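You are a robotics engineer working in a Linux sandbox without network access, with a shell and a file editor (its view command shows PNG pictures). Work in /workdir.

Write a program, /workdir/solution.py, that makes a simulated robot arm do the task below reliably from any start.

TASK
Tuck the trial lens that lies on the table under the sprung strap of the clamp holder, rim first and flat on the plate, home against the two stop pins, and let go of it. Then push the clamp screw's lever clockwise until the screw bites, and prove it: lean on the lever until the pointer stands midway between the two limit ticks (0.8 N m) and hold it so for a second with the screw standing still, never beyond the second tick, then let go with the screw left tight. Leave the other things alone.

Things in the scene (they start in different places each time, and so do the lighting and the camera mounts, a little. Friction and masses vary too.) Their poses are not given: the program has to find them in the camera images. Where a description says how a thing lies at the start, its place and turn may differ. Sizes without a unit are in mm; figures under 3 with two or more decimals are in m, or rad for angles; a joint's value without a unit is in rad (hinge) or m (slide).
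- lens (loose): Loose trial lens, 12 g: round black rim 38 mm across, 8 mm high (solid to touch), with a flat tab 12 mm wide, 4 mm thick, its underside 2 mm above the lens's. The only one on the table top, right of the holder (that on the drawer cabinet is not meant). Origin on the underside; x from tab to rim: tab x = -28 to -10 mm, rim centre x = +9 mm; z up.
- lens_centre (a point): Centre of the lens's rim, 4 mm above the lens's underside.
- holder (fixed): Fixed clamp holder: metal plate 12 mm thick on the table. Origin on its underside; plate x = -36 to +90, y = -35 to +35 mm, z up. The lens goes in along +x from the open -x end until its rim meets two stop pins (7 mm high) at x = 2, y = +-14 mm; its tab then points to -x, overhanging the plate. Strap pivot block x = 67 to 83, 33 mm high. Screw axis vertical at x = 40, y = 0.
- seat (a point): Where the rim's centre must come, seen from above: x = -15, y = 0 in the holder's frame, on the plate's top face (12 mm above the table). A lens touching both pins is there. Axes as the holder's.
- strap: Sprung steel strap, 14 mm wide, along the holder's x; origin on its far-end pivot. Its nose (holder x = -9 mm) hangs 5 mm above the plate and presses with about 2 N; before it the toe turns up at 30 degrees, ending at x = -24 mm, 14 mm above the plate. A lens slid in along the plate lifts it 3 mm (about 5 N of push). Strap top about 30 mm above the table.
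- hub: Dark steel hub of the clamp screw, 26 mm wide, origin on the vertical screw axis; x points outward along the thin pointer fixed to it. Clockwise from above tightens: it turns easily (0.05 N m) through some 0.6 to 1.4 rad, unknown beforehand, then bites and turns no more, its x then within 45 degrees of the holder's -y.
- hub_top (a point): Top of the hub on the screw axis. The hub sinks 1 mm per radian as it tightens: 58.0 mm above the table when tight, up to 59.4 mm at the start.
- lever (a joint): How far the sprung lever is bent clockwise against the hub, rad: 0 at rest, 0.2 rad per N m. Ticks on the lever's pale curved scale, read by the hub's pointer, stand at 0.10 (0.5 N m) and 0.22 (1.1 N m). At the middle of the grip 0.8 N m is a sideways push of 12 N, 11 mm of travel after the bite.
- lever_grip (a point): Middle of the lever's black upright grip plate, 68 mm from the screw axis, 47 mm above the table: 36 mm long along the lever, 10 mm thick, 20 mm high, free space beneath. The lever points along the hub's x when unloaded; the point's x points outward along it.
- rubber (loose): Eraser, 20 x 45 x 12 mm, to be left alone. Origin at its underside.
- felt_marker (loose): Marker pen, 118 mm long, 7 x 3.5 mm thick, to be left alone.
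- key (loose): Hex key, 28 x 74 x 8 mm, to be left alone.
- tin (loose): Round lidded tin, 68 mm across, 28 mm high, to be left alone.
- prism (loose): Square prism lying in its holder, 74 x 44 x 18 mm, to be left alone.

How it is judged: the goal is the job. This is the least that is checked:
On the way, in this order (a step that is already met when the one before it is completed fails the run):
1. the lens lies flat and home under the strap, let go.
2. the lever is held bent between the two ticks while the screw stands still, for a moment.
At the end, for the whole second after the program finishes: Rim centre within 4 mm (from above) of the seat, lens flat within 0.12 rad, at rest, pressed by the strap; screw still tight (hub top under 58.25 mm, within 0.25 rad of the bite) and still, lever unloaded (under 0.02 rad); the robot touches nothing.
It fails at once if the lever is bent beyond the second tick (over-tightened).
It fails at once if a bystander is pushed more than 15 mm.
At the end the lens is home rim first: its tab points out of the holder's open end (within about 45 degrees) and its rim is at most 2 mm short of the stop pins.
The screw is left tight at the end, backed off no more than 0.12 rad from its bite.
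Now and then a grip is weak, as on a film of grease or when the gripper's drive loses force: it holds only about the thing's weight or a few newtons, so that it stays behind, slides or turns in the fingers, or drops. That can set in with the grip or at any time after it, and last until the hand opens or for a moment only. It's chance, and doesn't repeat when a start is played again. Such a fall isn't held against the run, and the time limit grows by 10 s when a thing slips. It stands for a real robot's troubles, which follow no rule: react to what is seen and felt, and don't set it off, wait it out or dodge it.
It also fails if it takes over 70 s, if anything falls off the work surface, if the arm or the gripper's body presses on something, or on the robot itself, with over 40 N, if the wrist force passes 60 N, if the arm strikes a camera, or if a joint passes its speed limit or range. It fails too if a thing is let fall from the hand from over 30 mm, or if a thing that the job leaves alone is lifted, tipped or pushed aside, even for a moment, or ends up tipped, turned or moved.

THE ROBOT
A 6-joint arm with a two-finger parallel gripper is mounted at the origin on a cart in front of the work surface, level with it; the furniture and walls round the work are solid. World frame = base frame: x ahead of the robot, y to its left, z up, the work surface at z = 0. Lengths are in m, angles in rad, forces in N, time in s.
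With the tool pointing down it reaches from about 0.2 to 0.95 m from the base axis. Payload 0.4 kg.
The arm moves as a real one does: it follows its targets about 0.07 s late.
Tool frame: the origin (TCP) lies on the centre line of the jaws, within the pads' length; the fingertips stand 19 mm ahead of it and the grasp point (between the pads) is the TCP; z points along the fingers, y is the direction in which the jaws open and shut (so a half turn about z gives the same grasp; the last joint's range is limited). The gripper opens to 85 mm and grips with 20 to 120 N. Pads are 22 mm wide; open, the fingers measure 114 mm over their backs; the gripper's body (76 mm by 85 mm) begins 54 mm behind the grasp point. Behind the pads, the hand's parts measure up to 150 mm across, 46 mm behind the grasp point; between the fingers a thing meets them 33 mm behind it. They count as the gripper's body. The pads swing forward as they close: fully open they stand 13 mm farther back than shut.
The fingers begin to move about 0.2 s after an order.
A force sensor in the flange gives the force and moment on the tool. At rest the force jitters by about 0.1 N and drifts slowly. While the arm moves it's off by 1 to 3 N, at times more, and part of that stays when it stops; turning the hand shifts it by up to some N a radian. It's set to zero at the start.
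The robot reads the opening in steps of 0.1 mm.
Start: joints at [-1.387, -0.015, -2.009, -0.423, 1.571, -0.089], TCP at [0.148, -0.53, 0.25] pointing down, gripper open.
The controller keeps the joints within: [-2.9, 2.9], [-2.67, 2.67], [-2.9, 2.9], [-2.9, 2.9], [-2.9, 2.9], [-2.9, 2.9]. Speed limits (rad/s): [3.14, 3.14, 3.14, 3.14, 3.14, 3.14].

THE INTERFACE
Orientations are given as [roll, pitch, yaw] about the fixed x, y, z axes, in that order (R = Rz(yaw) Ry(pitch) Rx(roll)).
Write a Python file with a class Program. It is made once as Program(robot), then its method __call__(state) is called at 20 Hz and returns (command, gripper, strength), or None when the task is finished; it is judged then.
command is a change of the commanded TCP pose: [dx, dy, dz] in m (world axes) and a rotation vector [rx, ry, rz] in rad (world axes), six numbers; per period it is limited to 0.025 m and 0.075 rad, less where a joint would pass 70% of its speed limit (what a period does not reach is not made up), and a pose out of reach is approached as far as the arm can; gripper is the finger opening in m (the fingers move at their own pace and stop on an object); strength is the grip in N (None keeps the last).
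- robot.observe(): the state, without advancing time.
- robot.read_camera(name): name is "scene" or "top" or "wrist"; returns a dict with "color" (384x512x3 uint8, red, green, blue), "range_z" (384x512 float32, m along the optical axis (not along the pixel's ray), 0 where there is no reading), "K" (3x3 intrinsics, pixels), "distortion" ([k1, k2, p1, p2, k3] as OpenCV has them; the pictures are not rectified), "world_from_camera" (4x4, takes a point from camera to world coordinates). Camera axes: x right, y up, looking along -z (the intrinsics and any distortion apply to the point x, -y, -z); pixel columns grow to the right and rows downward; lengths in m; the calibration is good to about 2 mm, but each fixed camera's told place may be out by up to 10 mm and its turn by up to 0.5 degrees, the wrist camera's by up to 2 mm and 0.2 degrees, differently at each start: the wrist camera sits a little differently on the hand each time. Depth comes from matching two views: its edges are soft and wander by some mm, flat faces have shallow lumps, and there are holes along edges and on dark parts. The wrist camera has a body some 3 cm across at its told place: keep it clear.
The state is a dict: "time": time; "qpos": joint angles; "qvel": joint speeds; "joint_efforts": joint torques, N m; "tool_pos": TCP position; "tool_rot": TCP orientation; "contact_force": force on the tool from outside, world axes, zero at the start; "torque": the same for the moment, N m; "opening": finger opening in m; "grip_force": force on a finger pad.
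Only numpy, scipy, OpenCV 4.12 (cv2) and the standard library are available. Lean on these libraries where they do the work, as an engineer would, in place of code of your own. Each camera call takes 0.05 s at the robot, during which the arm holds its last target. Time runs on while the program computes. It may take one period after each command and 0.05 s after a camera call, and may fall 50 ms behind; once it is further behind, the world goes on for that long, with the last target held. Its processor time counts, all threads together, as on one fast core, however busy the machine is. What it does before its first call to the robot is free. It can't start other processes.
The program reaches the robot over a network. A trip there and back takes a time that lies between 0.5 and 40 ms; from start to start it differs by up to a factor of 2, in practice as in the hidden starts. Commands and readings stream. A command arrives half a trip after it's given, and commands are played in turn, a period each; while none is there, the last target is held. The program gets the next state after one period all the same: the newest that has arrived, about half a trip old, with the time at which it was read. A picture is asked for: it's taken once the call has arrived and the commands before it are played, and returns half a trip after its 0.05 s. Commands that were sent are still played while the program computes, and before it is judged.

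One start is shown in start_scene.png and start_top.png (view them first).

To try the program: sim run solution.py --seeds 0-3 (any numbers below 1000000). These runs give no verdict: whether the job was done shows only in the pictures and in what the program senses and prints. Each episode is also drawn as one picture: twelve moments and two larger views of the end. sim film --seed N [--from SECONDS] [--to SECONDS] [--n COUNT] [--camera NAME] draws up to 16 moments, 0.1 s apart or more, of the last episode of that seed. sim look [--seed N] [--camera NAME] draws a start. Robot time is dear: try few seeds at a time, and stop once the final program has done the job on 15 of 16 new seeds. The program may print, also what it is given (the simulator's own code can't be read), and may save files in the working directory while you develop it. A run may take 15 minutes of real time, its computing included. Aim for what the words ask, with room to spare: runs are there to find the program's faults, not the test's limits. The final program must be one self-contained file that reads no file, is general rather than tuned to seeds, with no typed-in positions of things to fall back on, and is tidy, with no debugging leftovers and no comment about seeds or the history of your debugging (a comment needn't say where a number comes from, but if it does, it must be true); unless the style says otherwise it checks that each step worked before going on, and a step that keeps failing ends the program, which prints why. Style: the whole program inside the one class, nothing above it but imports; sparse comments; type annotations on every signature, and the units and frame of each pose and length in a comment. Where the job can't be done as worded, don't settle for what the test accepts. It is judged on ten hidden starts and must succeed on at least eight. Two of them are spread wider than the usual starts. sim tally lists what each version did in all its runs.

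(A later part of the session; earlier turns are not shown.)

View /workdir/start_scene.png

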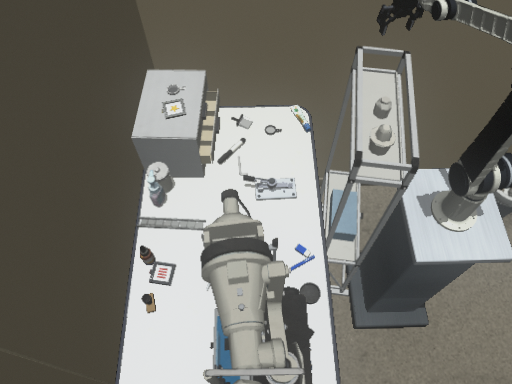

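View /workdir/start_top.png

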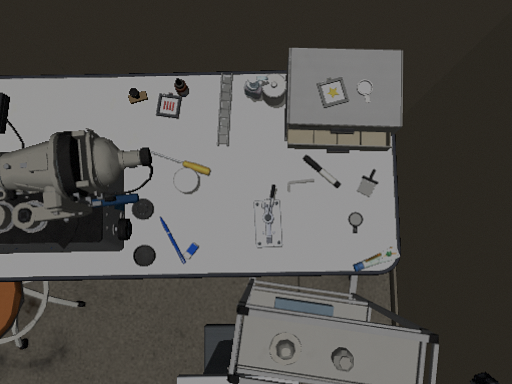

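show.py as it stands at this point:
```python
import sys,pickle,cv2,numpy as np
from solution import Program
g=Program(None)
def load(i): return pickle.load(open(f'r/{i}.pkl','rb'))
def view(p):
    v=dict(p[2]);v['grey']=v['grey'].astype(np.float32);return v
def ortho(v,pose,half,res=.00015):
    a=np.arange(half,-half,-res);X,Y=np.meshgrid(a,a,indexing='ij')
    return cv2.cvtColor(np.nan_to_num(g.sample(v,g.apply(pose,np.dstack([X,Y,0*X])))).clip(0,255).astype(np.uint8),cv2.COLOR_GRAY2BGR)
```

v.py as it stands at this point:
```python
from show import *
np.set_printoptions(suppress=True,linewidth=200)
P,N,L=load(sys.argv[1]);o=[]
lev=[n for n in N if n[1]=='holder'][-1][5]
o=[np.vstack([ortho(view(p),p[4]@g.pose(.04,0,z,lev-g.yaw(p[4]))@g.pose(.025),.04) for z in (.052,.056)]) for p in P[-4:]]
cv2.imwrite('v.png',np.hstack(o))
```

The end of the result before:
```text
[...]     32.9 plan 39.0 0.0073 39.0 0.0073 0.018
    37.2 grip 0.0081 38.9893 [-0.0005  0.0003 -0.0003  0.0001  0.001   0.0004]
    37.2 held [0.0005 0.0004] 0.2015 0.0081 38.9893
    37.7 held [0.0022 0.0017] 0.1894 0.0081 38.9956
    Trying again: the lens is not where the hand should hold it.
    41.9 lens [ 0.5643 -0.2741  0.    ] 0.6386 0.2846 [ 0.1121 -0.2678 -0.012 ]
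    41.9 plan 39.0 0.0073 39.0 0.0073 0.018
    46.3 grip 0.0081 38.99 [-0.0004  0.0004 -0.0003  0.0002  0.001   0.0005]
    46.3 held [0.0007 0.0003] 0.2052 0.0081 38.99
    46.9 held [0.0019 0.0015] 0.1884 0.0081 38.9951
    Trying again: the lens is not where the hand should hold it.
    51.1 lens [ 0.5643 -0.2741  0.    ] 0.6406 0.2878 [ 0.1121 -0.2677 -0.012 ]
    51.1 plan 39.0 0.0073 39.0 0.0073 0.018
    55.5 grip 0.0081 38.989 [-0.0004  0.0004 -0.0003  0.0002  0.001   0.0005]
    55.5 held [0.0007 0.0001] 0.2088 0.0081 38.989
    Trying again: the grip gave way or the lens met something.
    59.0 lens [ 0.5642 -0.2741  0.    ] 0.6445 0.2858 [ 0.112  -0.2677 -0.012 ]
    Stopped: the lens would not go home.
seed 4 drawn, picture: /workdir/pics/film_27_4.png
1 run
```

```bash
cd /workdir; cat > v.py <<'E'
from show import *
np.set_printoptions(suppress=True,linewidth=200,precision=4)
P,N,L=load(sys.argv[1])
ims=[cv2.cvtColor(p[2]['grey'],cv2.COLOR_GRAY2BGR) for p in P[2:8]]
for p in P[1:8]: print(p[0],(np.linalg.inv(p[3])@p[2]['pose'])[:3,3])
z=[cv2.resize(i[130:290,210:370],(512,512),interpolation=cv2.INTER_CUBIC) for i in (ims[2],ims[3],ims[5])]
cv2.imwrite('v.png',np.vstack([np.hstack(ims[:3]),np.hstack(z)]))
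for s in L:
    if 55.2<s['time']<57.2 or 11.1<s['time']<12.2: print(round(s['time'],2),np.round(s['tool_pos']*1000,1),np.round(s['contact_force'],1),s['opening'],round(s['grip_force'],1))
E
python3 v.py 746740
```

View /workdir/v.png

```text
0.0 [ 0.0714 -0.0147 -0.1234]
5.075 [ 0.0714 -0.0152 -0.1233]
6.9167 [ 0.0715 -0.0147 -0.1234]
11.2333 [ 0.0714 -0.0147 -0.1234]
11.775 [ 0.0714 -0.0147 -0.1234]
16.075 [ 0.0714 -0.0148 -0.1234]
20.3917 [ 0.0714 -0.0147 -0.1234]
11.13 [ 546.5 -288.2   21.7] [6.6 1.  0.3] 0.008125 39.1
11.18 [ 546.5 -288.2   21.7] [6.9 0.7 0. ] 0.008125 39.0
11.23 [ 546.5 -288.2   21.7] [6.9 0.8 0. ] 0.008125 39.0
11.38 [ 546.5 -288.2   21.7] [6.6 0.9 0.1] 0.008125 39.0
11.43 [ 546.5 -288.2   21.7] [6.7 0.8 0.2] 0.008125 39.0
11.47 [ 546.2 -288.    21.7] [ 8.   0.9 -0.9] 0.008125 39.0
11.53 [ 545.2 -287.6   23. ] [ 6.9  1.  -3.9] 0.008125 39.0
11.57 [ 545.  -287.6   27.3] [ 7.1  0.8 -3.6] 0.008125 39.0
11.62 [ 545.7 -288.    32.8] [ 7.3  0.4 -2.3] 0.008125 39.0
11.68 [ 546.8 -288.4   37.3] [ 8.4  0.7 -1.1] 0.008125 39.0
11.72 [ 547.3 -288.5   39.3] [ 8.1  0.9 -1. ] 0.008125 39.0
11.78 [ 547.1 -288.4   39.5] [ 7.7  0.9 -2. ] 0.008125 39.0
11.93 [ 547.1 -288.3   39.7] [ 7.6  0.7 -1.3] 0.008125 39.0
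11.97 [ 547.1 -288.3   39.8] [ 8.1  0.9 -1.8] 0.008125 39.0
12.03 [ 547.1 -288.3   39.9] [ 7.7  0.7 -1.8] 0.008125 39.0
12.07 [ 547.2 -288.3   40. ] [ 7.7  0.9 -1.6] 0.008125 39.0
12.12 [ 547.2 -288.4   40.1] [ 7.7  1.  -1.9] 0.008125 39.0
12.18 [ 547.2 -288.4   40.1] [ 7.7  1.1 -1.6] 0.008125 39.0
55.22 [ 544.5 -288.1   21.6] [ 7.6  1.  -1. ] 0.025500000000000002 0.0
55.27 [ 544.5 -288.1   21.6] [ 7.3  1.1 -0.6] 0.018875 0.0
55.32 [ 544.5 -288.1   21.6] [ 7.3  1.2 -0.7] 0.0115 0.0
55.37 [ 544.6 -288.1   21.7] [ 7.4  1.1 -0.3] 0.008125 39.1
55.42 [ 544.6 -288.1   21.7] [ 7.1  1.2 -0.3] 0.008125 39.0
55.47 [ 544.6 -288.1   21.7] [ 7.1  1.  -0.4] 0.008125 39.0
55.61 [ 544.5 -288.1   21.6] [ 7.4  1.1 -0.7] 0.010750000000000001 3.6
55.66 [ 544.5 -288.1   21.6] [ 7.1  0.9 -1. ] 0.010875000000000001 0.9
55.71 [ 544.5 -288.1   21.6] [ 7.4  0.9 -0.7] 0.010875000000000001 0.9
55.76 [ 544.5 -288.1   21.6] [ 7.5  1.2 -1. ] 0.010875000000000001 0.9
55.81 [ 544.5 -288.1   21.6] [ 7.4  1.  -1. ] 0.010875000000000001 0.9
55.86 [ 544.5 -288.1   21.6] [ 7.4  1.  -0.9] 0.010875000000000001 0.9
55.91 [ 544.5 -288.1   21.6] [ 7.5  1.1 -0.6] 0.010875000000000001 0.9
55.96 [ 544.5 -288.1   21.6] [ 7.3  0.8 -0.8] 0.010875000000000001 0.9
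56.01 [ 544.5 -288.1   21.6] [ 7.2  0.8 -1. ] 0.010875000000000001 0.9
56.06 [ 544.5 -288.1   21.7] [ 7.4  0.9 -1. ] 0.011 0.3
56.11 [ 544.6 -288.1   21.7] [ 7.5  1.1 -0.8] 0.018000000000000002 0.0
56.16 [ 544.6 -288.1   21.8] [ 7.3  0.9 -0.8] 0.025 0.0
56.21 [ 544.7 -288.1   21.8] [ 7.5  1.2 -1. ] 0.026000000000000002 0.0
56.26 [ 544.7 -288.2   21.8] [ 7.6  1.  -1. ] 0.026000000000000002 0.0
56.31 [ 544.7 -288.2   21.9] [ 7.2  0.9 -1.1] 0.026000000000000002 0.0
56.36 [ 544.7 -288.2   21.9] [ 7.5  1.1 -0.9] 0.026000000000000002 0.0
56.41 [ 544.7 -288.2   21.9] [ 7.5  0.8 -1.3] 0.026000000000000002 0.0
56.46 [ 544.3 -288.    22.4] [ 7.8  0.8 -2.4] 0.026000000000000002 0.0
56.51 [ 544.  -287.9   25. ] [ 7.   0.8 -2.4] 0.026000000000000002 0.0
56.56 [ 544.3 -288.1   29.2] [ 6.7  0.3 -1.2] 0.026000000000000002 0.0
56.61 [ 545.1 -288.4   33. ] [ 7.4  0.3 -1.1] 0.026000000000000002 0.0
56.66 [ 545.6 -288.6   34.9] [ 7.6  0.3 -1.4] 0.026000000000000002 0.0
56.71 [ 545.3 -288.4   35.5] [ 7.4  0.  -2.6] 0.026000000000000002 0.0
56.76 [ 544.8 -288.2   37. ] [ 7.8  0.3 -3.3] 0.026000000000000002 0.0
56.81 [ 544.1 -288.    40.6] [ 7.3  0.2 -2.4] 0.026000000000000002 0.0
56.86 [ 543.7 -288.    46.9] [ 7.7  0.4 -2.9] 0.026000000000000002 0.0
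56.91 [ 543.8 -288.2   55.7] [ 6.8  1.1 -2.8] 0.026000000000000002 0.0
56.96 [ 544.1 -288.5   66.2] [ 6.7  1.7 -2.7] 0.026000000000000002 0.0
57.01 [ 544.4 -288.7   77.3] [ 6.9 -0.1 -1.3] 0.026000000000000002 0.0
57.06 [ 544.8 -289.    87.9] [ 6.  -0.1 -1.9] 0.026000000000000002 0.0
57.11 [ 545.2 -289.1   97.2] [ 6.9  0.1 -1.1] 0.026000000000000002 0.0
57.16 [ 545.5 -289.1  104.3] [6.8 0.2 0.5] 0.026000000000000002 0.0
```

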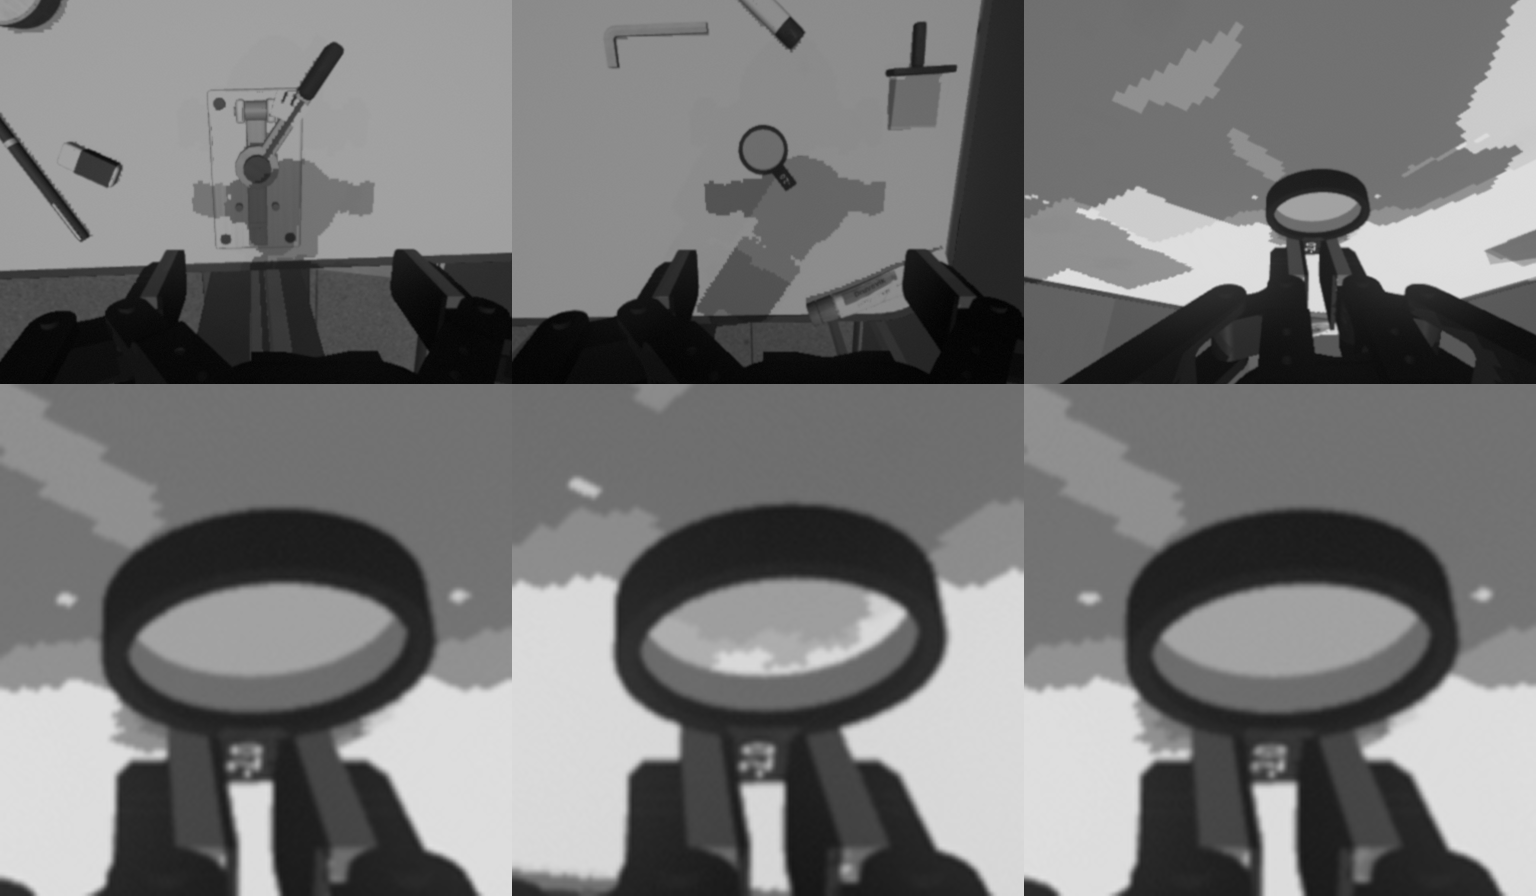

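```bash
cd /workdir; cat > v.py <<'E'
from show import *
from scipy import optimize
np.set_printoptions(suppress=True,linewidth=200,precision=4)
o=[]
for id,ks,lean in (('746740',(3,4,5),39),('348781',(3,4,5),36)):
  P,N,L=load(id);row=[]
  for k in ks:
    p=P[k];v=view(p)
    if k==3: 
        n=[n for n in N if n[1]=='lens'][0];e=g.pose(*n[2],n[3])
    else:
        e=p[3]@np.linalg.inv(g.grasp(np.radians(lean)));e=g.pose(*e[:3,3],g.yaw(e))
    def c(x):
        ol=g.rim_outline.copy();return -g.contrast(v,ol,(e@g.pose(*x*.001))[None],.0008)[0]
    best=min((optimize.minimize(c,np.array([a,0,b]),method='Nelder-Mead',options={'initial_simplex':np.vstack([np.zeros(3),np.eye(3)])+[a,0,b]}) for a in(-3,0,3) for b in (-3,0,3)),key=lambda r:r.fun)
    print(id,k,best.x,best.fun,c(np.zeros(3)))
    im=ortho(v,e@g.pose(0,0,.008),.04)
    for q in g.rim_outline: cv2.circle(im,(int((.04-q[1])/.00015),int((.04-q[0])/.00015)),2,(0,0,255),-1)
    row.append(im)
  o.append(np.hstack(row))
cv2.imwrite('v.png',np.vstack(o))
E
python3 v.py
```

View /workdir/v.png

```text
746740 3 [-0.7309  0.8231 -7.137 ] -0.31763142347335815 -0.28984365
746740 4 [-4.5345 -0.7179 -3.7643] -0.39614662528038025 -0.21826622
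746740 5 [-3.9455 -0.5333 -3.7735] -0.4045127034187317 -0.17091124
348781 3 [-0.4435 -0.0883 -2.5601] -0.3860137164592743 -0.3798033
348781 4 [-1.4606 -1.1585 -0.7291] -0.5001794099807739 -0.3284026
348781 5 [-0.9529 -1.0049 -0.6443] -0.5302198529243469 -0.39759544
```

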